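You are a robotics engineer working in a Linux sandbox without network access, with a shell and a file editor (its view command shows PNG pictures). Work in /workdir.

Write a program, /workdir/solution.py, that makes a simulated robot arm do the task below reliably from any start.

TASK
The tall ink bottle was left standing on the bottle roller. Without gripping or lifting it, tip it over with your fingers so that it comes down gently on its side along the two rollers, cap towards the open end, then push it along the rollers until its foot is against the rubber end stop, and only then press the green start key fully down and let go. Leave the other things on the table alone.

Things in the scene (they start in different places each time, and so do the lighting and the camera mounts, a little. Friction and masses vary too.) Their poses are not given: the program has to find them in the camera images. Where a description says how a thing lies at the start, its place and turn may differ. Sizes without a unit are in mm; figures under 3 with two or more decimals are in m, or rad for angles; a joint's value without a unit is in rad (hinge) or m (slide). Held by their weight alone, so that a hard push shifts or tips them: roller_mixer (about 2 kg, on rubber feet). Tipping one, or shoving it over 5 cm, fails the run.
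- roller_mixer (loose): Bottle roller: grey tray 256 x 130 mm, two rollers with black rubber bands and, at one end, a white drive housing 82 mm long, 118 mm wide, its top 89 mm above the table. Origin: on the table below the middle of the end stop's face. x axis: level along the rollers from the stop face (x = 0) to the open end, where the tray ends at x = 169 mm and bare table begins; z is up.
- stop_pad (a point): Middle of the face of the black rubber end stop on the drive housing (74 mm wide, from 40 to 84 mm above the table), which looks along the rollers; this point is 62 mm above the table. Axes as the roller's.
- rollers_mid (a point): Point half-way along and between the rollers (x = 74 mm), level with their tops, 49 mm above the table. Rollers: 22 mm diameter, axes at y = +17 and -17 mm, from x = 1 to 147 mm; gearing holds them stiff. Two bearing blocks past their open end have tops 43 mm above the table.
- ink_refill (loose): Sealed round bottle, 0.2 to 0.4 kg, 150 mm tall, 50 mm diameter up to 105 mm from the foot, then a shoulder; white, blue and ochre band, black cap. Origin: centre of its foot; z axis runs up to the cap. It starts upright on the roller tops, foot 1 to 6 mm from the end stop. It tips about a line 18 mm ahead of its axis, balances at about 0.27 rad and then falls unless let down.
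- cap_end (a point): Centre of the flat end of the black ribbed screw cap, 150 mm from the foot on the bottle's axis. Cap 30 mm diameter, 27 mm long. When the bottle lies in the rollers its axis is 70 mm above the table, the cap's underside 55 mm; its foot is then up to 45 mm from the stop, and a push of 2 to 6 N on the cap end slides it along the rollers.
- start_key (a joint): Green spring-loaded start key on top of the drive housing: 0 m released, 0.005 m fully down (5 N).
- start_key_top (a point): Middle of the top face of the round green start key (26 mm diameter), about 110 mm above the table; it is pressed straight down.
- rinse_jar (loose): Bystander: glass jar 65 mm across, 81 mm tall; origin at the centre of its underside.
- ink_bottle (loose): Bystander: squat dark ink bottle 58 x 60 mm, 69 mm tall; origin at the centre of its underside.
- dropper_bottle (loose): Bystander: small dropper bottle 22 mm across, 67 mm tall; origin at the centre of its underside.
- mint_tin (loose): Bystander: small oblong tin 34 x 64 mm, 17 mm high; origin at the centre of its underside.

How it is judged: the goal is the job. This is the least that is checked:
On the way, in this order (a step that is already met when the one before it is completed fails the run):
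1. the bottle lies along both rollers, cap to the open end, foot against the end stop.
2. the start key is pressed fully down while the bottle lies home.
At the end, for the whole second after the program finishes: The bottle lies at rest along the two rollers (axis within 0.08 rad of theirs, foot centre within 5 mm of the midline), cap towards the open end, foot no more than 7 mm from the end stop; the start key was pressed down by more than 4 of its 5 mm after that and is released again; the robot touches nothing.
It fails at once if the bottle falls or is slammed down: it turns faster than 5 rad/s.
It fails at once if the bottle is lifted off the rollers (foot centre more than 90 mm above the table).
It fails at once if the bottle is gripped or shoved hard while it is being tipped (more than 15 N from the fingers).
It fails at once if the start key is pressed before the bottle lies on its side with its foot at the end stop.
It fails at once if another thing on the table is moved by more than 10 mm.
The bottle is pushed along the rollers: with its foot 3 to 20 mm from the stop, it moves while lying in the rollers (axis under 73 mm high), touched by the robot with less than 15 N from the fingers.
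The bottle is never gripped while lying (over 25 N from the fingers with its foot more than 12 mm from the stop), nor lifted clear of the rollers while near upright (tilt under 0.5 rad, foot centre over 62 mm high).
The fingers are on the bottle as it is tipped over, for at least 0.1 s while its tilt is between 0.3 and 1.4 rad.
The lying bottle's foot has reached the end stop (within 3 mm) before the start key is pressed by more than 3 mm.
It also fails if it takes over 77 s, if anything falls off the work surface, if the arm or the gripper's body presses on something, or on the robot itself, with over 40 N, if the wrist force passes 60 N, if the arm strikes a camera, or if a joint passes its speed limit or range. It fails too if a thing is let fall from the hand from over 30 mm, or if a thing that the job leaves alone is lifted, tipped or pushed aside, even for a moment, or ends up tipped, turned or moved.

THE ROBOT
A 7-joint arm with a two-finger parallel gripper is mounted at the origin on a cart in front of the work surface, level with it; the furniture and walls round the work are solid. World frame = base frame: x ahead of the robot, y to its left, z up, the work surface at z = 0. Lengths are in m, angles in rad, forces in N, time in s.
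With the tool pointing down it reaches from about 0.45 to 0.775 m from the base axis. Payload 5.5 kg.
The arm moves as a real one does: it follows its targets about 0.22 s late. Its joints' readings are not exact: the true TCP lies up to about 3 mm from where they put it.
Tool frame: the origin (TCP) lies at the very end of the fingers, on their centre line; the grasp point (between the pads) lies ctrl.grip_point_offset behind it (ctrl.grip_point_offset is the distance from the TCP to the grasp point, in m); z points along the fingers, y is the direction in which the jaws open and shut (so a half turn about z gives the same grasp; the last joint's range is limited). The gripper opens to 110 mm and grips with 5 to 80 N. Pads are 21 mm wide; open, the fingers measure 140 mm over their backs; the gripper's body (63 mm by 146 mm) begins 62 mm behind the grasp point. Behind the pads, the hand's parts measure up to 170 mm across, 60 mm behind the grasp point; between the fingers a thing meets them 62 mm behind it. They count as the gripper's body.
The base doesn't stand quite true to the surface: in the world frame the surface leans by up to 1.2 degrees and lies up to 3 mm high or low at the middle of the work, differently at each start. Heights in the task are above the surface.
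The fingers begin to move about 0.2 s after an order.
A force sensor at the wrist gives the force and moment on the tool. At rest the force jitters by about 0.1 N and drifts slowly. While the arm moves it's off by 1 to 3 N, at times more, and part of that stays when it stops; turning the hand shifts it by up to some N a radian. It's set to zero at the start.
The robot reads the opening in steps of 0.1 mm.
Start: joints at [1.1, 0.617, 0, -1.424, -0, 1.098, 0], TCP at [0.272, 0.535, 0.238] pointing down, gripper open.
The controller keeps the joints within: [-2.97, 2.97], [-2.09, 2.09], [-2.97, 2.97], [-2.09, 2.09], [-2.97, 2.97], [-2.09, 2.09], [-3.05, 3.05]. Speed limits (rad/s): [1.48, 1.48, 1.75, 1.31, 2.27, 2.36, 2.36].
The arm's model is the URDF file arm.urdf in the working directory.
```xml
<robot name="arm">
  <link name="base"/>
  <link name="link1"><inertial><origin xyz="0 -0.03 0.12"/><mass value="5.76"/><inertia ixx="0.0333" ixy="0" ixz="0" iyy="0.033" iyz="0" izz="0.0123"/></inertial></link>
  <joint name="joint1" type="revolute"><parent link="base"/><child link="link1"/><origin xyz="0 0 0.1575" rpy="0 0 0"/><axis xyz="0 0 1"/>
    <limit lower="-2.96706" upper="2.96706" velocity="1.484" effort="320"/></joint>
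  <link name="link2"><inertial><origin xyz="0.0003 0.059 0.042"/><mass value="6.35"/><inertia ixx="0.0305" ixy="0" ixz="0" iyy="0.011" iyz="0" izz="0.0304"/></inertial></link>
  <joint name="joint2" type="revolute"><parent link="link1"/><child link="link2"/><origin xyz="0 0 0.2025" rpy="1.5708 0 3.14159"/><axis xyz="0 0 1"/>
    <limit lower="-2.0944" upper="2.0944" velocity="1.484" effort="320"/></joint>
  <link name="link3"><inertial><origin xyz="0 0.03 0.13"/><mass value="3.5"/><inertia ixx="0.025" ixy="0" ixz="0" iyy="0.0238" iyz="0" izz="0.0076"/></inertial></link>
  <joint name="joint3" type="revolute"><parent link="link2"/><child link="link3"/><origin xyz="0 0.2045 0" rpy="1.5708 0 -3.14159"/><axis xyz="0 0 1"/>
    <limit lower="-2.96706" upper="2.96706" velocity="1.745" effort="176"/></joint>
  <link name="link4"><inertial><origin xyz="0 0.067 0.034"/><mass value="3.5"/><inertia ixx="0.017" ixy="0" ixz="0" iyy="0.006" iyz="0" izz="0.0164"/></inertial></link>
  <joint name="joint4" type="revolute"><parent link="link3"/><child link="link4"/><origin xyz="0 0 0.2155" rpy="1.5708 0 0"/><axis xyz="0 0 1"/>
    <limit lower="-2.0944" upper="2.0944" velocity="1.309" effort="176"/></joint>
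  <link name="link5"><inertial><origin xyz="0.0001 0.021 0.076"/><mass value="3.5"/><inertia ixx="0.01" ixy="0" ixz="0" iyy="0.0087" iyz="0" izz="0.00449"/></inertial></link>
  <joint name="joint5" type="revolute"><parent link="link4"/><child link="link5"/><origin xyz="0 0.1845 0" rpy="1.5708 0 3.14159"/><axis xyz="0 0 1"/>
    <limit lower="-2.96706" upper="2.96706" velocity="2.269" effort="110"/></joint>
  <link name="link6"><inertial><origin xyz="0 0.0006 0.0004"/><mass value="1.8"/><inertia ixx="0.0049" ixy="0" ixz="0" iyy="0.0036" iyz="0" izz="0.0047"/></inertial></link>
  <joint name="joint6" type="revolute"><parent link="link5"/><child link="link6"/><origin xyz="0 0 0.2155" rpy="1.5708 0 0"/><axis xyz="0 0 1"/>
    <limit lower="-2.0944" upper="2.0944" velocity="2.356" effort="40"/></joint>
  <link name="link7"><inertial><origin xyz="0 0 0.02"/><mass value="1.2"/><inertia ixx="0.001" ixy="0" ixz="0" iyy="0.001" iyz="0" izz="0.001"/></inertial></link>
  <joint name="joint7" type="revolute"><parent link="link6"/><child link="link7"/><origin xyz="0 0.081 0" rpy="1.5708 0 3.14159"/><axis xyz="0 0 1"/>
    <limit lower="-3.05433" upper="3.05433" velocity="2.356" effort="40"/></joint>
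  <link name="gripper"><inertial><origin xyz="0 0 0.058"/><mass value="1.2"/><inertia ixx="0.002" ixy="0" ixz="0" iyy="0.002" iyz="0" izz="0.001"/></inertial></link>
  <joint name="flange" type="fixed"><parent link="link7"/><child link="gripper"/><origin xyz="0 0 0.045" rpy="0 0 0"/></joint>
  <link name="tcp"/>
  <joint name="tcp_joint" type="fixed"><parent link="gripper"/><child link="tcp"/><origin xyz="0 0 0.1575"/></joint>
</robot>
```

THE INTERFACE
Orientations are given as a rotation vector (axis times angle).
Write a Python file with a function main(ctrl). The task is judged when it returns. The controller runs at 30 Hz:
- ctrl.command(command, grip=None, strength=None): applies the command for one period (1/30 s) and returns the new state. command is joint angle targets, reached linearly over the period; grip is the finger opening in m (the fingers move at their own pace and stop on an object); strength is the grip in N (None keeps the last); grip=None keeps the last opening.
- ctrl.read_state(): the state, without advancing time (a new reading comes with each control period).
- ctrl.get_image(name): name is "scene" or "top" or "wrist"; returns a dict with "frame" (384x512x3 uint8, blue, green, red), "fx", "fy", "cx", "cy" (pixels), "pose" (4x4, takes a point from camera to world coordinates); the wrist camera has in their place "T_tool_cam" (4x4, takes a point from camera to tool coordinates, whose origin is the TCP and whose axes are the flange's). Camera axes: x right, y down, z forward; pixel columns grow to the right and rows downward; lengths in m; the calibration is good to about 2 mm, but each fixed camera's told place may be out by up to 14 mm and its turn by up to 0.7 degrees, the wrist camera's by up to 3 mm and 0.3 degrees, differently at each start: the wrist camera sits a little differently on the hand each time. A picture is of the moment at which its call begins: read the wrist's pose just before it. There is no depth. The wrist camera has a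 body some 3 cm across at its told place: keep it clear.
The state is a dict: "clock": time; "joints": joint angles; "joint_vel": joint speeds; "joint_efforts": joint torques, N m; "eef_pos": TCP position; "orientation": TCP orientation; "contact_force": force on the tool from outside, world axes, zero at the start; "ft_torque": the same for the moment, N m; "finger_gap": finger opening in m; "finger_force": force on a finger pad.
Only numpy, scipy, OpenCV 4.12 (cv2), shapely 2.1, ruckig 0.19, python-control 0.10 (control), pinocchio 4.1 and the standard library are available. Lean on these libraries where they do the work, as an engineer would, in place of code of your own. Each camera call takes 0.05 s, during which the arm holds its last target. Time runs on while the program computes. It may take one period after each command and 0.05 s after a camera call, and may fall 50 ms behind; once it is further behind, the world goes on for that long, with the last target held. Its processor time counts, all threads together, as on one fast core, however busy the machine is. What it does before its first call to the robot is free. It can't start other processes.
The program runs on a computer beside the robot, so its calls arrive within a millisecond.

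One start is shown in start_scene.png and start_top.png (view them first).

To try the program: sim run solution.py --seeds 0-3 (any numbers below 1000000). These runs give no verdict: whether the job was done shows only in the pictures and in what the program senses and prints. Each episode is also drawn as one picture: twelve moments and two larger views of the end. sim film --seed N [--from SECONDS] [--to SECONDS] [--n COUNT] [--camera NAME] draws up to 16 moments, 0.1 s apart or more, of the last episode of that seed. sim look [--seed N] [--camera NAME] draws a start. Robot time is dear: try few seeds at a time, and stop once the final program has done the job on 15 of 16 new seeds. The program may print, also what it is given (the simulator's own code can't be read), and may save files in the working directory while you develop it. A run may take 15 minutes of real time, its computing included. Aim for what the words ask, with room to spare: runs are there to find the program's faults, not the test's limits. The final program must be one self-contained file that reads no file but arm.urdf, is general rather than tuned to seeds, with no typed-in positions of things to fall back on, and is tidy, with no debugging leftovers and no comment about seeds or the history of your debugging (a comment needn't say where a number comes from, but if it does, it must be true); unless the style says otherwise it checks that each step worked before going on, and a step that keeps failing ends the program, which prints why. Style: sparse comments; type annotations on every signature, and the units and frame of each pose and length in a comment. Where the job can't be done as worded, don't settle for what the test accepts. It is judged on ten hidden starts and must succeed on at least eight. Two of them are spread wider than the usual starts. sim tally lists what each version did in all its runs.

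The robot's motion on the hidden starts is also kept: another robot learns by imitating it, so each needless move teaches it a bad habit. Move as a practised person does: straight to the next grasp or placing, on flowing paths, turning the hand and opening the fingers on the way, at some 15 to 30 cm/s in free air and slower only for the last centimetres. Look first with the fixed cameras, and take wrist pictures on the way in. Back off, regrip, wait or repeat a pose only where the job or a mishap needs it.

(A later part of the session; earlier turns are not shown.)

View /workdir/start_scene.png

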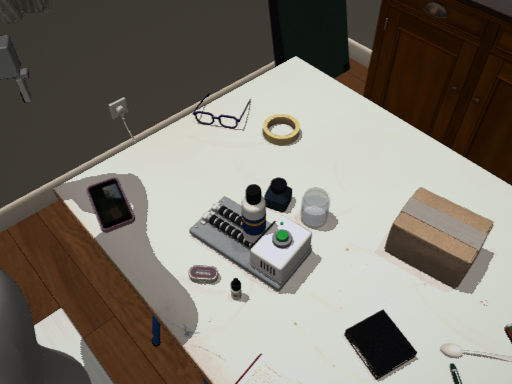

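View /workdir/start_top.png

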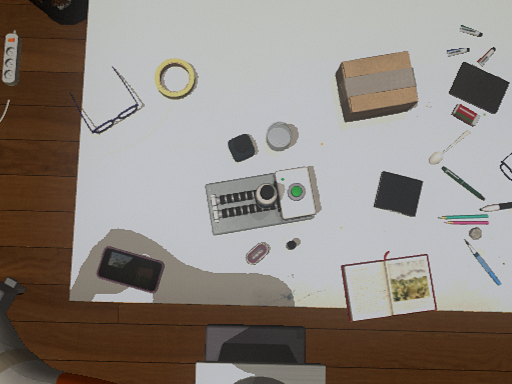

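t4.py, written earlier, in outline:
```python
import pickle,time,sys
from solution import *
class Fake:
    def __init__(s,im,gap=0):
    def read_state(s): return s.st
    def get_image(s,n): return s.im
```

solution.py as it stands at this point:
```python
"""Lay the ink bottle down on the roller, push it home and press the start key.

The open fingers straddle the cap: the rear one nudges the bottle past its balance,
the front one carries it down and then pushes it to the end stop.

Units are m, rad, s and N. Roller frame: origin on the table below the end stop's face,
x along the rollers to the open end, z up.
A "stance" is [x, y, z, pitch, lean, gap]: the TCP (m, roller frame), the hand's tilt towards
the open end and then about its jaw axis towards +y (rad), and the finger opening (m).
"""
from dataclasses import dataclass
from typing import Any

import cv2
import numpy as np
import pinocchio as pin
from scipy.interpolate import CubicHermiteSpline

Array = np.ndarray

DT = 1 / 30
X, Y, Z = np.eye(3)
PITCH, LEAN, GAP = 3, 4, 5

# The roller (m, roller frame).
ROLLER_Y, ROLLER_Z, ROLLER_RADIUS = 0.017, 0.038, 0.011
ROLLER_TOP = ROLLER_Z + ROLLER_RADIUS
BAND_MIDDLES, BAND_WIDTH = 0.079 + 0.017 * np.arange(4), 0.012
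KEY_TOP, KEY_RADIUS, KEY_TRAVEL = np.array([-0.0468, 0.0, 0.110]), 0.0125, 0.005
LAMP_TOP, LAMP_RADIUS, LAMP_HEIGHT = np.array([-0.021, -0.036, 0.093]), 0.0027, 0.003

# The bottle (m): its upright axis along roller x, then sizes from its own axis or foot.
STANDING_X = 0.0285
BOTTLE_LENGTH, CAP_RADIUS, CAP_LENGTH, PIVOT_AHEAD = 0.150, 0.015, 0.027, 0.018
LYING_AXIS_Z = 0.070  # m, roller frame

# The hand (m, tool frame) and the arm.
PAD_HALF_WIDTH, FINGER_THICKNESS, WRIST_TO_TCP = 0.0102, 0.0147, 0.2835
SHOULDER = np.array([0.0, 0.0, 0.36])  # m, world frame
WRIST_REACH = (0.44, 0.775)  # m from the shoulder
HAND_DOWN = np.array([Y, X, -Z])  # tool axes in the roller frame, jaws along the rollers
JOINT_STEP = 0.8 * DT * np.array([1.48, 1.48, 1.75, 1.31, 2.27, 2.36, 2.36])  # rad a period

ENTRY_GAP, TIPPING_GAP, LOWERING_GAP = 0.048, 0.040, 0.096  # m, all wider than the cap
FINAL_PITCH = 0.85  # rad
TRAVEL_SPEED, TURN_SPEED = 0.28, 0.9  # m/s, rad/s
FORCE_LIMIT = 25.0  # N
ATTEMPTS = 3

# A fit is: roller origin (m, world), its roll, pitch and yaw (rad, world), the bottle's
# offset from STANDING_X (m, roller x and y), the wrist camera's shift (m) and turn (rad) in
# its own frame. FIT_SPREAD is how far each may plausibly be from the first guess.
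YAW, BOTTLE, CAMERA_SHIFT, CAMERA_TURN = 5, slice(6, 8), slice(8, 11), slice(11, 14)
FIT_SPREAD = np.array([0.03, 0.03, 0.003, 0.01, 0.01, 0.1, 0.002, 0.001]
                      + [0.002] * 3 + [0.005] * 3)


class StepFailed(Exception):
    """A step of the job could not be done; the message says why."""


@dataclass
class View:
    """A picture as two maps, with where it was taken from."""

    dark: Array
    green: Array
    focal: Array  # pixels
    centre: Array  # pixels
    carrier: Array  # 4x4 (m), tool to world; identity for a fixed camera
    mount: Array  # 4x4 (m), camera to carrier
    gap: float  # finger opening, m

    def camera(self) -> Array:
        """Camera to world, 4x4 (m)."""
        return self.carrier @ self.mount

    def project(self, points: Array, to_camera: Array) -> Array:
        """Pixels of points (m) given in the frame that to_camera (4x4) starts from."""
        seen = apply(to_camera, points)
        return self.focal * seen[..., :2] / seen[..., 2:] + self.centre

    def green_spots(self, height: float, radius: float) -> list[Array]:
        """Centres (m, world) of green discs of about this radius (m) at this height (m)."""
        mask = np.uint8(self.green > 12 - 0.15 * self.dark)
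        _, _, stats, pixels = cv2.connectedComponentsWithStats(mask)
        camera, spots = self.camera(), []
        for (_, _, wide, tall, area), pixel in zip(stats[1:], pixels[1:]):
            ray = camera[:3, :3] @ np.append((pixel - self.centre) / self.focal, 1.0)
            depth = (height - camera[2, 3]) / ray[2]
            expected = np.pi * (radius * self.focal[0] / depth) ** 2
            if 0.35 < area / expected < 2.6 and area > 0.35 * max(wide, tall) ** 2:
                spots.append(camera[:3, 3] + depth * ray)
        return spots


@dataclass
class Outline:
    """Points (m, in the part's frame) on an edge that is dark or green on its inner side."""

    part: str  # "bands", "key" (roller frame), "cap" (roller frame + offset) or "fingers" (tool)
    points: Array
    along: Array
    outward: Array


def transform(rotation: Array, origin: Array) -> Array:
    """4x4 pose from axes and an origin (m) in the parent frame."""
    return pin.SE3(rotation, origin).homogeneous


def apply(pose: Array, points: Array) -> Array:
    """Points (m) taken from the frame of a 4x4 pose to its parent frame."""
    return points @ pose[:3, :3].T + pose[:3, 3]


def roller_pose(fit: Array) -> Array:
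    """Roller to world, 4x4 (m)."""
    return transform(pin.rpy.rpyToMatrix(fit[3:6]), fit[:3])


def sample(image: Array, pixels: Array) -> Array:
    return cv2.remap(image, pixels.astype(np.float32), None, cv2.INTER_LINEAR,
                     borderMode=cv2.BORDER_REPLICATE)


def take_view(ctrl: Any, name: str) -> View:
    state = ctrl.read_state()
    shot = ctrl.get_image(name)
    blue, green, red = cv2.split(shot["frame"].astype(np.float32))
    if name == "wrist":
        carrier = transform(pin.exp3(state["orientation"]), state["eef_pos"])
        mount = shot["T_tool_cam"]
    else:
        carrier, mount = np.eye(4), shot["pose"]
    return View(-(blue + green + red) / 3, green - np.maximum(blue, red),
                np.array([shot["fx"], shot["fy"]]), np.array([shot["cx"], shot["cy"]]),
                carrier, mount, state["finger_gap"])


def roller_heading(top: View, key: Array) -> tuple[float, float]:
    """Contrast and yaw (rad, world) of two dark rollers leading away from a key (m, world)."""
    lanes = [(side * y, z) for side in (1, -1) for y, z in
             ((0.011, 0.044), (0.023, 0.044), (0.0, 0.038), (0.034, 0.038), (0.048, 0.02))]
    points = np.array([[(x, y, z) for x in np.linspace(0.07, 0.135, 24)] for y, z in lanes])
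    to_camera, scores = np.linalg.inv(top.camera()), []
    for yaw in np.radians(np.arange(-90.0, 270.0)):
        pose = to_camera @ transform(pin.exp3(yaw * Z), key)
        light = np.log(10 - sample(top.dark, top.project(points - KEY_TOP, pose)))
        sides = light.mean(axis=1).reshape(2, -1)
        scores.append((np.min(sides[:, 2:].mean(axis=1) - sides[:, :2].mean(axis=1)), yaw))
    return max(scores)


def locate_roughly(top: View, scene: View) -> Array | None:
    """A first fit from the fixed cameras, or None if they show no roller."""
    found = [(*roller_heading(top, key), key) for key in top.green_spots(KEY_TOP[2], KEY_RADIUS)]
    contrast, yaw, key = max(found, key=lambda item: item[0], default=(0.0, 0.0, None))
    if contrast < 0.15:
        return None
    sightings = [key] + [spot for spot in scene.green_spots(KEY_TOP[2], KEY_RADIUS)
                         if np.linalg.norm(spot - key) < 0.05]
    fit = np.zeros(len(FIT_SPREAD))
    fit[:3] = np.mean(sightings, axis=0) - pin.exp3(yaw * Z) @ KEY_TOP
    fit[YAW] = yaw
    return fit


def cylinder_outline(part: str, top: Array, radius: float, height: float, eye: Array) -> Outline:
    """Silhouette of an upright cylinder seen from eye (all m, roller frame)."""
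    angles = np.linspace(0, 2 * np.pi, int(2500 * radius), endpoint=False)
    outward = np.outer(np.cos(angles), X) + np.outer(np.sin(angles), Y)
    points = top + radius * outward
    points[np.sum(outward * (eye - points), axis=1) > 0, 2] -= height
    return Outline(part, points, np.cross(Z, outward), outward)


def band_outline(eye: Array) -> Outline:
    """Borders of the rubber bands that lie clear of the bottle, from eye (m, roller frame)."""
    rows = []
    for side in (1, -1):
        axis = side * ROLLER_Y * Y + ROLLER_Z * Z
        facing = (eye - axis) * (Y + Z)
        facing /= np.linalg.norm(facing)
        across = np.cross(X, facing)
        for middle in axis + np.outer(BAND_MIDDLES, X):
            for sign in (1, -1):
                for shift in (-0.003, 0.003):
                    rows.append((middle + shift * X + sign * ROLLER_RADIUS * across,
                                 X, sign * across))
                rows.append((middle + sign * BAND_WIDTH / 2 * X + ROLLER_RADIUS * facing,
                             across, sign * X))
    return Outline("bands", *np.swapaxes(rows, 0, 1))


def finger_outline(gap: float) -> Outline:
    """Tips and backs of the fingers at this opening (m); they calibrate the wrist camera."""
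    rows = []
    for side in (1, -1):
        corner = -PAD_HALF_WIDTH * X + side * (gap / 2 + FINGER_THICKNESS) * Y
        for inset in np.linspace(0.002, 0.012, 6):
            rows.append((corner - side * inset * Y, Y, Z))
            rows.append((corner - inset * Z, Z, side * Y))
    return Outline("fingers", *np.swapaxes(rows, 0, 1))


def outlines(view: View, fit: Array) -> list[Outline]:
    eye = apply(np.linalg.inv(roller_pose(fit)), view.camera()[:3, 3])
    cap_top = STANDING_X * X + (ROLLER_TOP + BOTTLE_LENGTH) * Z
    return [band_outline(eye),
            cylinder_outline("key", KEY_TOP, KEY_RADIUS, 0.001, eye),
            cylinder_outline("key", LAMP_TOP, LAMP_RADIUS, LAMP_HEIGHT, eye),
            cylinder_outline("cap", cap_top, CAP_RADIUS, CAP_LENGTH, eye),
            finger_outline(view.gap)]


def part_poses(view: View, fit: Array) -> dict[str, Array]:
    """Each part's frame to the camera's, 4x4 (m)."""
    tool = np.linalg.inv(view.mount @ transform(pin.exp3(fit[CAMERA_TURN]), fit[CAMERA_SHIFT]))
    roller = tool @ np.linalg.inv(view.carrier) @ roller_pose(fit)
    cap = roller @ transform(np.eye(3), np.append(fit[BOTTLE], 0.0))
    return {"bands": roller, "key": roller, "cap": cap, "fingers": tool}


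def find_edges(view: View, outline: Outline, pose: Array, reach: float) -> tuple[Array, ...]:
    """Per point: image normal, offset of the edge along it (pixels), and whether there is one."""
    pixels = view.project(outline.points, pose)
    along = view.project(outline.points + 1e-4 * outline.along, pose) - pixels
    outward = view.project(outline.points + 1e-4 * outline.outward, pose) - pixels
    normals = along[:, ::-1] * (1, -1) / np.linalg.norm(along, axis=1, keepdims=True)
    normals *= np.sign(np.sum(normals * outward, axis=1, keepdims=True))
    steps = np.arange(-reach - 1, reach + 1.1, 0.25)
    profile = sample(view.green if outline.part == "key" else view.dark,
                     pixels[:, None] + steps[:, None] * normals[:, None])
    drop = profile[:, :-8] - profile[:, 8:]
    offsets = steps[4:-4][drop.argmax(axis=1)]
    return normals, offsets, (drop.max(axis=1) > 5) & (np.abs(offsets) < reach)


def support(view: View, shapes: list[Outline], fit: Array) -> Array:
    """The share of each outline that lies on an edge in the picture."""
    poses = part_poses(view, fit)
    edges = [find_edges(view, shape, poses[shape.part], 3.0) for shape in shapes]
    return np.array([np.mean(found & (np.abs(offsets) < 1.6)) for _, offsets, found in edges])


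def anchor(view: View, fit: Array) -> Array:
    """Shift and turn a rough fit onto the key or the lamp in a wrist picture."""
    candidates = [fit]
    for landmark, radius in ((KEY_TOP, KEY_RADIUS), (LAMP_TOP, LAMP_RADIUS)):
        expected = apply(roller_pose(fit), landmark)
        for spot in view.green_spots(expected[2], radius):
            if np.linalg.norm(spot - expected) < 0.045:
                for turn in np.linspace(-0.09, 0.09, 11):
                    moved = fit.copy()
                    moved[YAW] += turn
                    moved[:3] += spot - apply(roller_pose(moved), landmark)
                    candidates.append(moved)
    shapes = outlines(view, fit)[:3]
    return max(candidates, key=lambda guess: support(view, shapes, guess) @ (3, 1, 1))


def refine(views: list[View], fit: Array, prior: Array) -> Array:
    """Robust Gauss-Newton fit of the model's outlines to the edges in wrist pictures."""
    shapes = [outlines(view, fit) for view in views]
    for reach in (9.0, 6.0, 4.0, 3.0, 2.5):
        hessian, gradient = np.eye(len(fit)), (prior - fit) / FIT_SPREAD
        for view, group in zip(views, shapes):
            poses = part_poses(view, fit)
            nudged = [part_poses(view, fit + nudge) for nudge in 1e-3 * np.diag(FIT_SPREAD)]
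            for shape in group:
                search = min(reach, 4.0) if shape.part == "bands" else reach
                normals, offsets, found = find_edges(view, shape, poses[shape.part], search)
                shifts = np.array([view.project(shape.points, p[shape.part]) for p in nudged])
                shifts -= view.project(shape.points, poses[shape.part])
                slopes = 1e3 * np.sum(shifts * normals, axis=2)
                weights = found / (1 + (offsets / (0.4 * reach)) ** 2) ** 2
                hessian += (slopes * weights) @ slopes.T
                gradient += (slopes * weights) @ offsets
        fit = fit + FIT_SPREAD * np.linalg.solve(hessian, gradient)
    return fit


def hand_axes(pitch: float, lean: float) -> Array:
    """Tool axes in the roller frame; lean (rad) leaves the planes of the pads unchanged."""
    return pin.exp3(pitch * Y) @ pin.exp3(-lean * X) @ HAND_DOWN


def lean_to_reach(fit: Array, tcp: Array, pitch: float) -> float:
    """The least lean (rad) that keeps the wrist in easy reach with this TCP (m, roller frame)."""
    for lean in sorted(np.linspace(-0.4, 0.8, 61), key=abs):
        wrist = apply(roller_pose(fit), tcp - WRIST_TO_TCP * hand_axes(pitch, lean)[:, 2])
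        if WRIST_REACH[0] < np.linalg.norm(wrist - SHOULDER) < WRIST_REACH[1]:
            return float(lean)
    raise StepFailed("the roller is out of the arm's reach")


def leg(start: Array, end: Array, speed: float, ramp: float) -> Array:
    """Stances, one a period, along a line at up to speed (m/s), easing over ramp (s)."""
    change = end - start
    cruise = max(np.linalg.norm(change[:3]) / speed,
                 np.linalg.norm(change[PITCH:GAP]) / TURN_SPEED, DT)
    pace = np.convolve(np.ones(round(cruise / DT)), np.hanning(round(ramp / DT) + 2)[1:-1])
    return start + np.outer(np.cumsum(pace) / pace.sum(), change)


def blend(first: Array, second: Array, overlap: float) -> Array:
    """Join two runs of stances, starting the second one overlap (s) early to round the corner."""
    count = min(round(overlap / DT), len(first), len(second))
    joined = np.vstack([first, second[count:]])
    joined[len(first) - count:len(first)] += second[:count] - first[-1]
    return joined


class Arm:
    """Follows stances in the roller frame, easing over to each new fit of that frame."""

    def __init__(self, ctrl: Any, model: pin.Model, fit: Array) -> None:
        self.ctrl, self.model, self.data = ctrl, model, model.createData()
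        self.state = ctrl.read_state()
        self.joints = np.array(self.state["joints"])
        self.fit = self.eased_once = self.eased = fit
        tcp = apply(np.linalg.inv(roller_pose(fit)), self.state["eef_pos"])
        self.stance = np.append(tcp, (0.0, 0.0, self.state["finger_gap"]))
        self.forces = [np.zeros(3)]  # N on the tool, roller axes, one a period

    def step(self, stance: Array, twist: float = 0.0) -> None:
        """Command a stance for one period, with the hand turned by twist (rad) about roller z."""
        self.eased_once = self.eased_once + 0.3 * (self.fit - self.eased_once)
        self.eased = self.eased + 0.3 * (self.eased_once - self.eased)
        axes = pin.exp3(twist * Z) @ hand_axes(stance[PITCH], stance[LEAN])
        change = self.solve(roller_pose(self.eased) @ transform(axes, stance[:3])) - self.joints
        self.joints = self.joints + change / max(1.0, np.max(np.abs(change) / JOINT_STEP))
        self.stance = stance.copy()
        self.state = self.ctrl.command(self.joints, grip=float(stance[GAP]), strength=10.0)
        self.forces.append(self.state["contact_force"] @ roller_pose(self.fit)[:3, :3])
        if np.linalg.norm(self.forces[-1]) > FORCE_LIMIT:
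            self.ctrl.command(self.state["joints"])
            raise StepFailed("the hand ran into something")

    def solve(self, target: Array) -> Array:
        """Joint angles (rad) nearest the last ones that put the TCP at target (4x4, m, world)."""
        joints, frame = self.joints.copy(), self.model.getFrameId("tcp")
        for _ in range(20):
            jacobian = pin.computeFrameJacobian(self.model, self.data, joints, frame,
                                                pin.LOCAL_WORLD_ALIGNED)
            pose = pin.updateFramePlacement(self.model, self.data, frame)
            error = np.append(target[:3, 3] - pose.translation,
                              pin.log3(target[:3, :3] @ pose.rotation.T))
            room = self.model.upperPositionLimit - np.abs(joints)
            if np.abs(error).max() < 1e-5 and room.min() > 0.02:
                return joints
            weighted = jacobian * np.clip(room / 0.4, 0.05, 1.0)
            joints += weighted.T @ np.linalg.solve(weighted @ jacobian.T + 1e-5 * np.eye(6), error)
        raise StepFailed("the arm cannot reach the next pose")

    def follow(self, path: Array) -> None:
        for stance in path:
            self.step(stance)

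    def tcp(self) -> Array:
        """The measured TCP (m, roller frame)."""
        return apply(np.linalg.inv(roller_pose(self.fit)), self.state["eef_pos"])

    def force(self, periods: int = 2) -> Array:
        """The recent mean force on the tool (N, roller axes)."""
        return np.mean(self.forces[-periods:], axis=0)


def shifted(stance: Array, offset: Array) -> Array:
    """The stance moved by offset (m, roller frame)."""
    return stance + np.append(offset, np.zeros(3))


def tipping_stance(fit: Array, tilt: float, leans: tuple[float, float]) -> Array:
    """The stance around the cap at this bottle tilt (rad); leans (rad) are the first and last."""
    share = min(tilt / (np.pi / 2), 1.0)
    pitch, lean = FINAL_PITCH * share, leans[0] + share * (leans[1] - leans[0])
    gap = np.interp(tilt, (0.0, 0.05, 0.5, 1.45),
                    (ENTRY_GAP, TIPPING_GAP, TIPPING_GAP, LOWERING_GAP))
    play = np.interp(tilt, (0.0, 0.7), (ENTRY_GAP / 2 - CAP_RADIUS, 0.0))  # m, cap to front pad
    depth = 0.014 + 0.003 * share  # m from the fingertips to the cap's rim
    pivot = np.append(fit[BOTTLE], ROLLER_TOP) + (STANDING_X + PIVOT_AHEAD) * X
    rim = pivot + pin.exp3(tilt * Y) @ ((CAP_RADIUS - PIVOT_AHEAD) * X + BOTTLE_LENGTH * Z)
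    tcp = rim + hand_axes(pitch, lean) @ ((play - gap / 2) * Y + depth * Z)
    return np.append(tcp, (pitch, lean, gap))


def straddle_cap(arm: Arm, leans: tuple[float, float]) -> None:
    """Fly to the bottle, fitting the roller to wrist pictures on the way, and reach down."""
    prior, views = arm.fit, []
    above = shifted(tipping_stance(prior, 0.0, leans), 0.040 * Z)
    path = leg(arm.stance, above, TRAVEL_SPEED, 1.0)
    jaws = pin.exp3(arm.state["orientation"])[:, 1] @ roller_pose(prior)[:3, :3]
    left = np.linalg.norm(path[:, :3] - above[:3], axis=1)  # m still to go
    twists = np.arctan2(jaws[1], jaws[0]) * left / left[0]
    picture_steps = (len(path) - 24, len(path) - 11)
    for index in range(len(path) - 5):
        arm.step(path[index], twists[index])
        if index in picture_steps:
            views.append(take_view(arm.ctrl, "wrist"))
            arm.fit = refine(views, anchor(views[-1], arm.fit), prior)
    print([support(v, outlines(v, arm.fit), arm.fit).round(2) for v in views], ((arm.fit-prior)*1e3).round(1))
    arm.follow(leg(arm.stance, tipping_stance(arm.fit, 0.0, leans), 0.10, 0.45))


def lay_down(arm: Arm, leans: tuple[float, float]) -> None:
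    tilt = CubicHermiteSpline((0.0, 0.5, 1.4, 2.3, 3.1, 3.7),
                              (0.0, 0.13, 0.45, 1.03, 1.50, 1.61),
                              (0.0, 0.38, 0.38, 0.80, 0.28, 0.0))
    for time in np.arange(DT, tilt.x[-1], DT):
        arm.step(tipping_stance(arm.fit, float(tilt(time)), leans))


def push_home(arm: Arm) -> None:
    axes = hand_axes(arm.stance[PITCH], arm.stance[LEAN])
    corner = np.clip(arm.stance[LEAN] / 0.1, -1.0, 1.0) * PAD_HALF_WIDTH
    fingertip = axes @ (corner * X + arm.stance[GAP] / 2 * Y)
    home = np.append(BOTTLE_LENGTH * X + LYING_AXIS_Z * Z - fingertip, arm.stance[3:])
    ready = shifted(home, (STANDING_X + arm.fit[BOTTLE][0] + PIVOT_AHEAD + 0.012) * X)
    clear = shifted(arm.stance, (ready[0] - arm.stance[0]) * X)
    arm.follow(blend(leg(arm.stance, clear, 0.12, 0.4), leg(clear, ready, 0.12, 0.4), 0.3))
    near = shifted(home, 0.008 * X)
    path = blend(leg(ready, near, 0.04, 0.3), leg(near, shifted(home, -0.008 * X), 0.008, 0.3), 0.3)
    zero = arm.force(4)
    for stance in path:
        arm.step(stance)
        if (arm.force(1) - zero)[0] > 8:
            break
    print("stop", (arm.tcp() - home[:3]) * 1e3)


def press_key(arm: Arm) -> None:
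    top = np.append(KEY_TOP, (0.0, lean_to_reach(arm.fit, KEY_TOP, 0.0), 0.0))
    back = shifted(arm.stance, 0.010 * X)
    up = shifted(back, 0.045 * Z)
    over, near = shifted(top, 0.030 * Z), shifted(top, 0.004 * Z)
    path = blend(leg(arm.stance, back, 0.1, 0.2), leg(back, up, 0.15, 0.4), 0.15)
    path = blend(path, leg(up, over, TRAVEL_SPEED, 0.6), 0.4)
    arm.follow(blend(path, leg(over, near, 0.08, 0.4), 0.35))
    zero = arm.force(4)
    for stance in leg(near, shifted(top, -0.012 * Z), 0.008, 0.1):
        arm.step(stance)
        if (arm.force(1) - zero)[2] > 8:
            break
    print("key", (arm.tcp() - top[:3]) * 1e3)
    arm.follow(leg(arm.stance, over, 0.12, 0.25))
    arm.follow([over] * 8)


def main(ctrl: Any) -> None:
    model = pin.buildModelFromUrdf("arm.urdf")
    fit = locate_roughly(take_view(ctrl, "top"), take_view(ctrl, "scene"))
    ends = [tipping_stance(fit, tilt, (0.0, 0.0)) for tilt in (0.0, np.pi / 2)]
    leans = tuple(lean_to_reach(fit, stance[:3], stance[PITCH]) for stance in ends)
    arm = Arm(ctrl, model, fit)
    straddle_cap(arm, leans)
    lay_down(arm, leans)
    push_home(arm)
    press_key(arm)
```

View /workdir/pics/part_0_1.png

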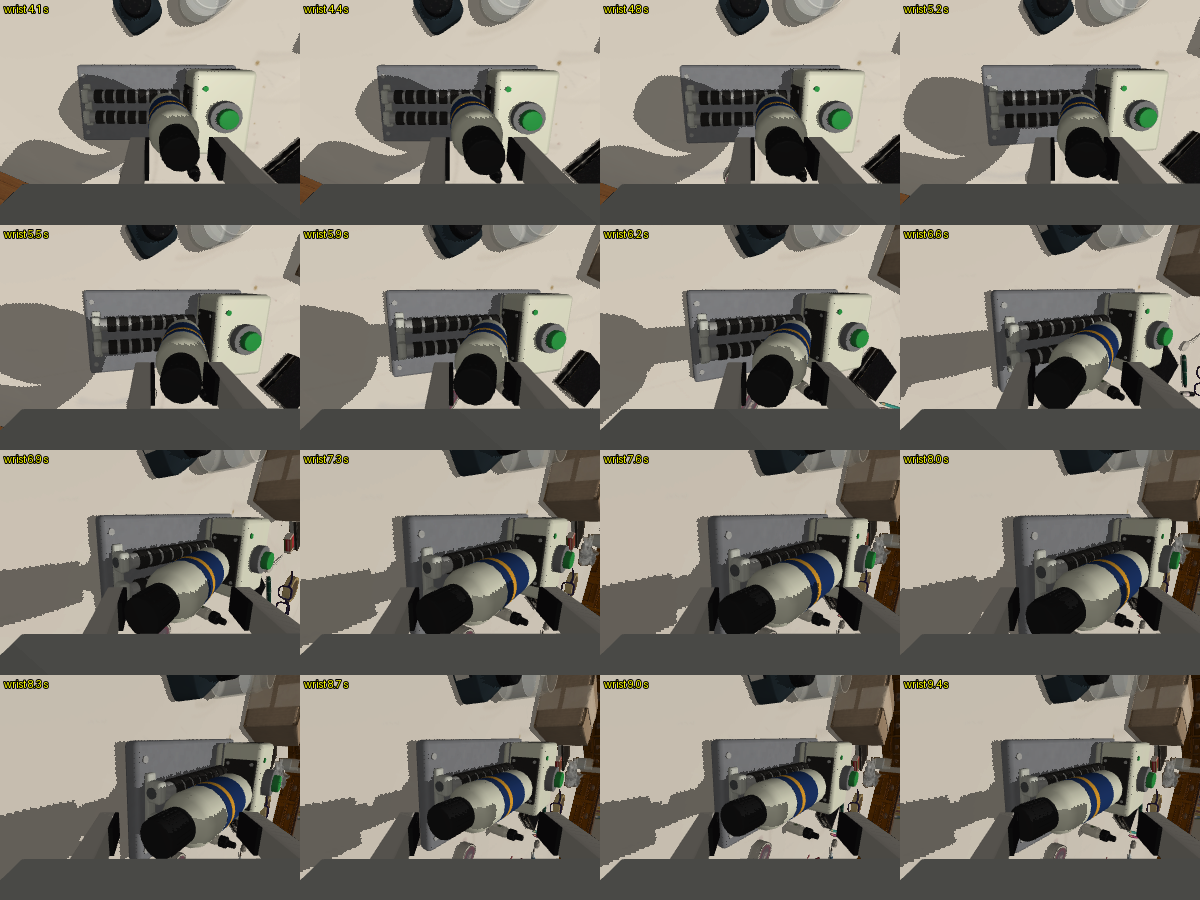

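```bash
cd /workdir; cat > ov.py <<'E'
from t4 import *
class Fk:
    def __init__(s,st,im): s.st,s.im=st,im
    def read_state(s): return s.st
    def get_image(s,n): return s.im
def load(s):
    L=pickle.load(open(f'd/r{s}.pkl','rb')); V=[take_view(Fk(st,im),n) for n,st,im in L['im']]
    return L,V,locate_roughly(V[0],V[1])
if __name__=='__main__':
  R=[]
  for s in sys.argv[1:]:
    L,V,f0=load(s); f=L['fit']
    for i in (2,3): print(s,(refine([V[i]],anchor(V[i],f0),f0)-f)*1e3)
    R.append(np.hstack([draw(L['im'][i][2]['frame'],V[i],f)[150:700,400:] for i in (2,3)]))
  cv2.imwrite('v.png',np.vstack(R))
E
python3 ov.py 0 1 2
```

View /workdir/v.png

```text
0 [ 3.14 -0.38 -0.22  1.03  3.47 -7.2   0.61 -0.38  0.57 -0.15  0.   -0.64 -3.54  2.41]
0 [-0.21  0.45  0.46  0.68  0.41 -2.75 -0.36 -0.16  0.54 -0.2  -0.2  -0.94 -2.87  2.43]
1 [ 0.21  0.23  1.76 -1.02  7.37  1.34  0.13 -0.18  0.07 -0.08  0.2  -0.7  -0.62  0.11]
1 [ 0.02 -0.14  0.06  0.03  0.16  1.25  0.05 -0.09 -0.13 -0.07 -0.   -0.51  0.83 -0.04]
2 [ 2.5  10.29  3.79 12.49  0.93 21.2  -0.54 -1.01 -0.59  0.08 -0.51  0.09  5.67  6.31]
2 [-0.38 -1.08 -0.13 -0.87  3.8   0.7   0.05  0.07 -0.49 -0.32  0.07 -2.22  4.18  2.45]
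```

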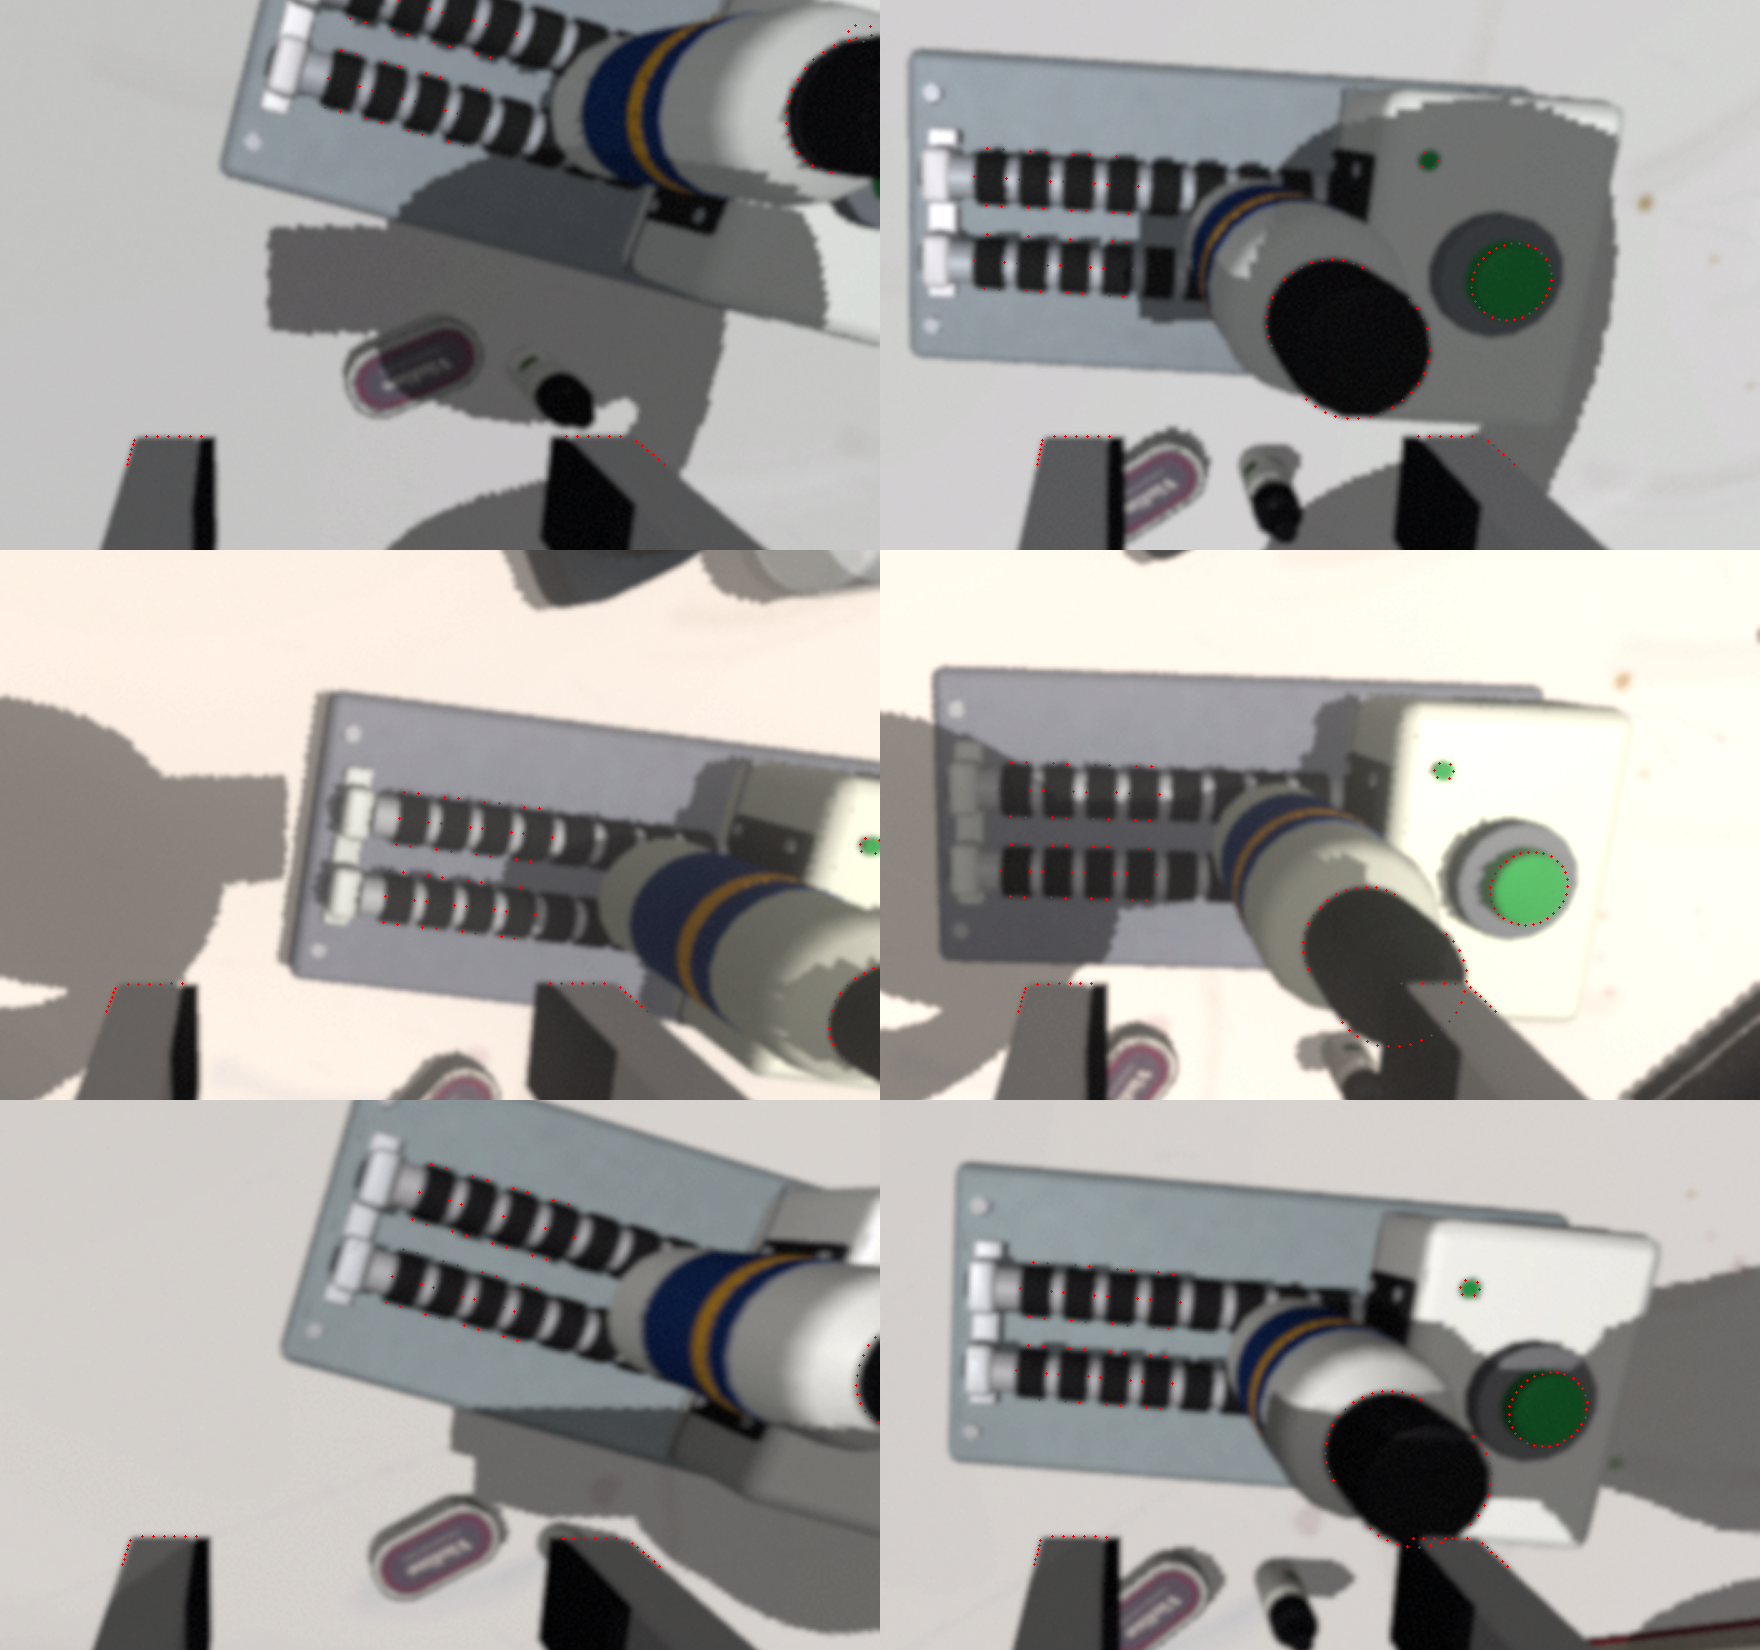

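```bash
cd /workdir; cat > motion.txt <<'E'
def tipping_stance(fit: Array, tilt: float, leans: Array) -> Array:
    """The stance around the cap at this bottle tilt (rad); leans (rad) are the first and last."""
    share = min(tilt / (np.pi / 2), 1.0)
    pitch, lean = FINAL_PITCH * share, leans[0] + share * (leans[1] - leans[0])
    # Narrow while the cap changes pads, then wide so that the rear finger clears the shoulder.
    gap = np.interp(tilt, (0.0, 0.05, 0.5, 1.45),
                    (ENTRY_GAP, TIPPING_GAP, TIPPING_GAP, LOWERING_GAP))
    play = np.interp(tilt, (0.0, 0.7), (ENTRY_GAP / 2 - CAP_RADIUS, 0.0))  # m, cap to front pad
    depth = 0.014 + 0.002 * share  # m from the fingertips to the cap's rim
    pivot = np.append(fit[BOTTLE], ROLLER_TOP) + (STANDING_X + PIVOT_AHEAD) * X
    rim = pivot + pin.exp3(tilt * Y) @ ((CAP_RADIUS - PIVOT_AHEAD) * X + BOTTLE_LENGTH * Z)
    tcp = rim + hand_axes(pitch, lean) @ ((play - gap / 2) * Y + depth * Z)
    return np.append(tcp, (pitch, lean, gap))


def straddle_cap(arm: Arm, leans: Array) -> None:
    """Fly to the bottle, fitting the roller to wrist pictures on the way, and reach down."""
    prior, views = arm.fit, []

    def look() -> bool:
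        views.append(take_view(arm.ctrl, "wrist"))
        fit = refine(views[-2:], anchor(views[-1], prior), prior)
        bands, key, lamp, cap, _ = support(views[-1], outlines(views[-1], fit), fit)
        matched = bands > 0.55 and cap > 0.35 and max(key, lamp) > 0.5
        if matched:
            arm.fit = fit
        return matched

    above = shifted(tipping_stance(prior, 0.0, leans), 0.040 * Z)
    path = leg(arm.stance, above, TRAVEL_SPEED, 1.0)[:-4]
    jaws = pin.exp3(arm.state["orientation"])[:, 1] @ roller_pose(prior)[:3, :3]
    left = np.linalg.norm(path[:, :3] - above[:3], axis=1)  # m still to go
    twists = np.arctan2(jaws[1], jaws[0]) * left / left[0]
    seen = False
    for index, (stance, twist) in enumerate(zip(path, twists)):
        arm.step(stance, twist)
        if len(path) - index in (14, 6):
            seen = look()
    if not (seen or any(look() for _ in range(ATTEMPTS))):
        raise StepFailed("the wrist camera does not show the bottle standing on the roller")
    for stance in leg(arm.stance, tipping_stance(arm.fit, 0.0, leans), 0.10, 0.45):
        arm.step(stance)
        if arm.loads[-1] > 2.0:
            arm.follow(leg(arm.stance, above, 0.15, 0.2))
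            raise StepFailed("a finger landed on the cap instead of beside it")


def lay_down(arm: Arm, leans: Array) -> None:
    """Follow the cap's arc, slowly through the balance point and on to the rollers."""
    schedule = CubicHermiteSpline((0.0, 0.5, 1.4, 2.3, 3.05, 3.65),  # s
                                  (0.0, 0.13, 0.45, 1.03, 1.47, 1.59),  # bottle tilt, rad
                                  (0.0, 0.38, 0.38, 0.80, 0.30, 0.0))  # rad/s
    tilts = schedule(np.arange(DT, schedule.x[-1], DT))
    for tilt in tilts:
        arm.step(tipping_stance(arm.fit, tilt, leans))
    carried = np.array(arm.loads[-len(tilts):])[(tilts > 0.9) & (tilts < 1.45)]
    if np.median(carried) < TOUCH:
        raise StepFailed("the bottle did not come down on the front finger")
    for tilt in np.linspace(tilts[-1], tilts[-1] + 0.06, 20):
        if arm.loads[-1] < TOUCH:
            return
        arm.step(tipping_stance(arm.fit, tilt, leans))
    raise StepFailed("the bottle still rests on the finger, not on the rollers")


def push_home(arm: Arm) -> None:
    """Push the middle of the cap's end with the lower fingertip until the stop is felt."""
    corner = np.clip(arm.stance[LEAN] / 0.1, -1.0, 1.0) * PAD_HALF_WIDTH  # m, tool x; it leads
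    fingertip = hand_axes(*arm.stance[PITCH:GAP]) @ (corner * X + arm.stance[GAP] / 2 * Y)
    home = np.append(BOTTLE_LENGTH * X + LYING_AXIS_Z * Z - fingertip, arm.stance[3:])
    near, beyond = shifted(home, 0.002 * X), shifted(home, -0.007 * X)
    ready = shifted(home, (STANDING_X + arm.fit[BOTTLE][0] + PIVOT_AHEAD + 0.012) * X)
    clear = shifted(arm.stance, (ready[0] - arm.stance[0]) * X)
    path = blend(leg(arm.stance, clear, 0.12, 0.4), leg(clear, ready, 0.12, 0.4), 0.37)
    for _ in range(ATTEMPTS):
        path = blend(path, leg(path[-1], near, 0.05, 0.4), 0.25)
        for stance in blend(path, leg(near, beyond, CREEP_SPEED, 0.2), 0.2):
            arm.step(stance)
            short = arm.tcp()[0] - home[0]  # m from the bottle's foot to the stop
            stiffened = short < 0.006 and arm.loads[-1] > min(arm.loads[-8:]) + 1.0
            if stiffened or arm.loads[-1] > JAMMED:
                arm.halt()
                break
        else:
            raise StepFailed("the push never met the end stop")
        if short < 0.003:
            return
        path = leg(arm.stance, shifted(arm.stance, 0.005 * X), 0.05, 0.4)
    raise StepFailed(f"the bottle keeps jamming {1000 * short:.0f} mm short of the end stop")


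def stroke_key(arm: Arm, path: Array) -> bool:
    """Follow stances until the key is touched, then press; True if it bottoms out in full."""
    for stance in path:
        arm.step(stance)
        if arm.loads[-1] > TOUCH and np.linalg.norm(arm.tcp() - KEY_TOP) < 0.02:
            break
    else:
        return False
    touched = arm.tcp()[2]  # m, roller frame
    nearly = shifted(arm.stance, (touched - KEY_TRAVEL + 0.0008 - arm.stance[2]) * Z)
    stroke = blend(leg(arm.stance, nearly, PRESS_SPEED, DT),
                   leg(nearly, shifted(nearly, -0.003 * Z), CREEP_SPEED, DT), 0.0)
    for stance in stroke:
        arm.step(stance)
        if arm.loads[-1] > KEY_BOTTOMED:
            arm.halt()
            return touched - arm.tcp()[2] > 0.8 * KEY_TRAVEL
    return False


def press_key(arm: Arm) -> None:
    """Swing over the bottle, shutting the fingers, press the key and lift clear."""
    lean = lean_to_reach(arm.fit, KEY_TOP, 0.0)
    top = np.append(KEY_TOP - hand_axes(0.0, lean) @ leading_corner(lean), (0.0, lean, 0.0))
    back = shifted(arm.stance, 0.007 * X)
    up = shifted(back, 0.040 * Z)
    over, near = shifted(top, 0.025 * Z), shifted(top, 0.003 * Z)
    path = blend(leg(arm.stance, back, 0.1, 0.2), leg(back, up, 0.15, 0.4), 0.17)
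    path = blend(path, leg(up, over, TRAVEL_SPEED, 0.6), 0.5)
    for _ in range(ATTEMPTS):
        path = blend(path, leg(over, near, 0.08, 0.4), 0.45)
        pressed = stroke_key(arm, blend(
            path, leg(near, shifted(top, -0.010 * Z), PRESS_SPEED, 0.3), 0.3))
        arm.follow(leg(arm.stance, over, 0.12, 0.25))
        path = over[None]
        if pressed:
            arm.follow(np.repeat(path, round(ARM_LAG / DT), axis=0))
            if arm.loads[-1] > TOUCH:
                raise StepFailed("the fingers still touch something after leaving the key")
            return
    raise StepFailed("the start key does not go fully down")


def do_job(ctrl: Any) -> None:
    model = pin.buildModelFromUrdf("arm.urdf")
    for _ in range(ATTEMPTS):
        fit = locate_roughly(take_view(ctrl, "top"), take_view(ctrl, "scene"))
        if fit is not None:
            break
    else:
        raise StepFailed("the fixed cameras do not show the roller")
    ends = [tipping_stance(fit, tilt, np.zeros(2)) for tilt in (0.0, np.pi / 2)]
    leans = np.array([lean_to_reach(fit, stance[:3], stance[PITCH]) for stance in ends])
    arm = Arm(ctrl, model, fit)
    straddle_cap(arm, leans)
    lay_down(arm, leans)
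    push_home(arm)
    press_key(arm)


def main(ctrl: Any) -> None:
    try:
        do_job(ctrl)
    except StepFailed as reason:
        print(f"Stopped: {reason}.")
    else:
        print("Done: the bottle lies against the end stop and the start key was pressed.")
E
python3 - <<'E'
s=open('solution.py').read()
s=s[:s.index("def tipping_stance")]+open('motion.txt').read()
def rep(a,b):
    global s
    assert a in s,a
    s=s.replace(a,b)
rep("0.079 + 0.017","0.0805 + 0.017"); rep("-0.0468,","-0.0453,"); rep("[-0.021,","[-0.0195,")
rep("""    corner = np.clip(arm.stance[LEAN] / 0.1, -1.0, 1.0) * PAD_HALF_WIDTH  # m, tool x; it leads
    fingertip = hand_axes(*arm.stance[PITCH:GAP]) @ (corner * X + arm.stance[GAP] / 2 * Y)
""","""    pitch, lean, gap = arm.stance[PITCH:]
    fingertip = hand_axes(pitch, lean) @ (leading_corner(lean) + gap / 2 * Y)  # m, roller axes
""")
rep("fingertip, arm.stance[3:])","fingertip, (pitch, lean, gap))")
rep("def lean_to_reach",'''def leading_corner(lean: float) -> Array:
    """Offset (m, tool frame) along a fingertip to where it touches first at this lean (rad)."""
    return np.clip(lean / 0.06, -1.0, 1.0) * PAD_HALF_WIDTH * X


def lean_to_reach''')
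rep("""TRAVEL_SPEED, TURN_SPEED = 0.28, 0.9  # m/s, rad/s
FORCE_LIMIT = 25.0  # N
""","""TRAVEL_SPEED, PRESS_SPEED, CREEP_SPEED = 0.28, 0.012, 0.003  # m/s
TURN_SPEED = 0.85  # rad/s
# Readings (N) of the finger force, which shows half of the load on the two fingers together.
TOUCH, KEY_BOTTOMED, JAMMED = 0.1, 3.0, 5.0
FORCE_LIMIT = 30.0  # N at the wrist
""")
rep("# rad a period\n","# rad a period\nJOINT_SHARE = np.array([0.3, 1.0, 0.3, 1.0, 1.0, 1.0, 1.0])  # turn the wrist, not the elbow\nARM_LAG = 0.22  # s\n")
rep("jacobian * np.clip","jacobian * JOINT_SHARE * np.clip")
rep("self.forces = [np.zeros(3)]  # N on the tool, roller axes, one a period","self.loads = [0.0]  # finger force, N, one a period")
rep("""self.forces.append(self.state["contact_force"] @ roller_pose(self.fit)[:3, :3])
        if np.linalg.norm(self.forces[-1])""","""self.loads.append(self.state["finger_force"])
        if np.linalg.norm(self.state["contact_force"])""")
i=s.index("    def force(self"); j=s.index("\n\ndef shifted")
s=s[:i]+'''    def halt(self) -> None:
        """Go on from where the hand is, dropping the lead that its targets have over it."""
        self.stance[:3] = self.tcp()
'''+s[j:]
open('solution.py','w').write(s)
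E
sed -i 's/self.forces\[-1\]/self.state["contact_force"]@roller_pose(self.fit)[:3,:3]/' wrap.txt
cat > kin.py <<'E'
# kinematic dry run over a wide range of roller poses, with mocked contacts
import solution as S, numpy as np, itertools
from solution import *
M=pin.buildModelFromUrdf('arm.urdf'); D=M.createData()
class C:
    def __init__(s): s.q=np.array([1.1,.6173,0,-1.4244,0,1.0983,0]); s.Q=[]; s.g=.11
    def read_state(s):
        pin.framesForwardKinematics(M,D,s.q); T=D.oMf[M.getFrameId('tcp')]
        return dict(joints=s.q,eef_pos=T.translation.copy(),orientation=pin.log3(T.rotation),finger_gap=s.g,finger_force=0.,contact_force=np.zeros(3))
    def command(s,q,grip=None,strength=None):
        s.q=q; s.Q.append(q); s.g=grip; st=s.read_state(); a=s.arm.stance; tip=a[:3]+hand_axes(a[3],a[4])@(leading_corner(a[4])+a[5]/2*Y)
        s.err=max(s.err,np.linalg.norm(apply(roller_pose(s.arm.fit),a[:3])-st['eef_pos'])); s.T.append((s.ph,*tip))
        st['finger_force']={0:0,1:.5*(tip[2]>.047),2:1.5*(tip[0]<.15),3:(tip[2]<.11)*1+(tip[2]<.105)*3}[s.ph]; return st
S.take_view=lambda *a:None; S.anchor=lambda v,f:f; S.refine=lambda v,f,p:f; S.outlines=lambda *a:0; S.support=lambda *a:np.ones(5)
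for x,y,a in itertools.product((.41,.47,.6,.7,.76),(-.18,.15),(70,100,135)):
    fit=np.zeros(14); fit[:2]=x,y; fit[5]=np.radians(a); c=C(); c.err=0; c.T=[]; c.ph=-1; leans=0
    try:
        leans=np.array([lean_to_reach(fit,t[:3],t[3]) for t in [tipping_stance(fit,t,np.zeros(2)) for t in (0,np.pi/2)]])
        c.arm=arm=Arm(c,M,fit)
        for c.ph,f in enumerate((lambda:straddle_cap(arm,leans),lambda:lay_down(arm,leans),lambda:push_home(arm),lambda:press_key(arm))): f()
        Q=np.array(c.Q); print(x,y,a,leans.round(2),arm.stance[4].round(2),'err',round(c.err*1e3,1),'v',(.8*np.abs(np.diff(Q,axis=0))/JOINT_STEP).max().round(2),np.abs(Q).max(0).round(2),Q[:,5].min().round(2)); T=np.array(c.T) if x==.6 and y<0 else globals().get('T')
    except StepFailed as e: print(x,y,a,leans,c.ph,e,c.q.round(2))
print((T[T[:,0]==2][:30:2,[1,3]]*1e3).round().T); print((T[T[:,0]==3][:70:3,[1,3]]*1e3).round().T)
E
python3 kin.py
```

```text
0.41 -0.18 70 [5.55111512e-17 5.55111512e-17] 0 the arm cannot reach the next pose [ 0.73  0.21 -0.3  -2.07  0.08  0.87  0.04]
0.41 -0.18 100 [ 5.55111512e-17 -1.60000000e-01] 0 the arm cannot reach the next pose [ 0.75  0.2  -0.26 -2.07  0.07  0.87 -0.19]
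0.41 -0.18 135 0 -1 the roller is out of the arm's reach [ 1.1   0.62  0.   -1.42  0.    1.1   0.  ]
0.41 0.15 70 [0. 0.] -0.14 err 1.1 v 0.8 [1.1  1.32 0.38 2.03 0.4  1.81 1.04] 0.75
0.41 0.15 100 [0. 0.] -0.04 err 0.0 v 0.7 [1.13 1.07 0.34 2.02 0.42 1.42 0.99] 0.65
0.41 0.15 135 [-2.00000000e-02  5.55111512e-17] 1 the arm cannot reach the next pose [ 0.82  0.34 -0.23 -2.07 -0.13  0.73 -0.08]
0.47 -0.18 70 [0. 0.] 0.0 err 0.0 v 0.65 [1.1  1.16 0.65 2.   0.56 1.26 0.67] 0.78
0.47 -0.18 100 [0. 0.] 0.0 err 3.2 v 0.8 [1.1  0.97 0.68 2.03 0.56 1.1  0.99] 0.52
0.47 -0.18 135 0 -1 the roller is out of the arm's reach [ 1.1   0.62  0.   -1.42  0.    1.1   0.  ]
0.47 0.15 70 [0.   0.04] 0.0 err 8.7 v 0.8 [1.1  1.45 0.38 1.93 0.34 1.93 0.96] 0.66
0.47 0.15 100 [0. 0.] 0.0 err 0.0 v 0.64 [1.1  1.14 0.34 1.86 0.41 1.45 0.88] 0.69
0.47 0.15 135 [0. 0.] 0.0 err 5.4 v 0.8 [1.3  0.87 0.3  2.01 0.89 1.1  1.05] 0.59
0.6 -0.18 70 [0. 0.] 0.0 err 0.0 v 0.53 [1.1  1.39 0.64 1.82 0.55 1.55 0.55] 0.95
0.6 -0.18 100 [0. 0.] 0.0 err 0.0 v 0.63 [1.1  1.1  0.67 1.84 0.5  1.14 0.83] 0.71
0.6 -0.18 135 [ 5.55111512e-17 -3.00000000e-01] 2 the arm cannot reach the next pose [ 1.04  1.02 -0.82 -2.07 -0.57  0.39  0.38]
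0.6 0.15 70 [0.  0.6] 0.0 err 0.0 v 0.57 [1.1  1.52 0.47 1.55 0.49 1.58 0.95] 0.87
0.6 0.15 100 [0. 0.] 0.0 err 0.0 v 0.54 [1.1  1.34 0.38 1.56 0.37 1.57 0.66] 0.91
0.6 0.15 135 [0. 0.] 0.0 err 0.0 v 0.73 [1.18 0.97 0.39 1.74 0.81 1.1  0.79] 0.68
0.7 -0.18 70 [0.  0.3] 0.0 err 0.0 v 0.56 [1.1  1.49 0.68 1.71 0.54 1.41 0.55] 0.99
0.7 -0.18 100 [0. 0.] 0.0 err 0.0 v 0.56 [1.1  1.22 0.65 1.72 0.5  1.33 0.69] 0.89
0.7 -0.18 135 [0. 0.] 0.0 err 15.7 v 0.8 [1.1  1.2  0.96 2.01 0.41 1.3  1.23] -0.04
0.7 0.15 70 0 -1 the roller is out of the arm's reach [ 1.1   0.62  0.   -1.42  0.    1.1   0.  ]
0.7 0.15 100 [0.  0.2] 0.0 err 0.0 v 0.44 [1.1  1.44 0.44 1.48 0.43 1.47 0.58] 1.07
0.7 0.15 135 [0. 0.] 0.0 err 0.0 v 0.72 [1.1  1.12 0.45 1.5  0.7  1.27 0.75] 0.76
0.76 -0.18 70 [0.08 0.54] 0.02 err 0.0 v 0.66 [1.1  1.52 0.72 1.67 0.53 1.39 0.6 ] 0.97
0.76 -0.18 100 [0.02 0.  ] 0.12 err 0.0 v 0.68 [1.1  1.32 0.64 1.67 0.54 1.45 0.64] 0.96
0.76 -0.18 135 [0. 0.] 0.36 err 10.6 v 0.8 [1.1  1.25 0.91 1.83 0.56 1.44 1.34] 0.06
0.76 0.15 70 0 -1 the roller is out of the arm's reach [ 1.1   0.62  0.   -1.42  0.    1.1   0.  ]
0.76 0.15 100 [0.04 0.38] 0.02 err 0.0 v 0.6 [1.1  1.46 0.48 1.46 0.49 1.41 0.59] 1.07
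0.76 0.15 135 [0. 0.] 0.12 err 0.9 v 0.8 [1.1  1.25 0.46 1.46 0.63 1.43 0.76] 0.78
[[185. 185. 187. 192. 198. 204. 207. 208. 208. 208. 208. 206. 204. 201.
  198.]
 [ 39.  39.  39.  39.  39.  41.  46.  52.  60.  65.  69.  70.  70.  70.
   70.]]
[[150. 154. 157. 156. 153. 144. 129. 112.  92.  72.  51.  30.   9. -12.
  -29. -40. -44. -45. -45. -45. -45. -45. -45. -45.]
 [ 70.  70.  74.  84.  98. 110. 117. 122. 126. 129. 132. 134. 135. 136.
  135. 130. 123. 116. 113. 111. 110. 108. 107. 106.]]
```

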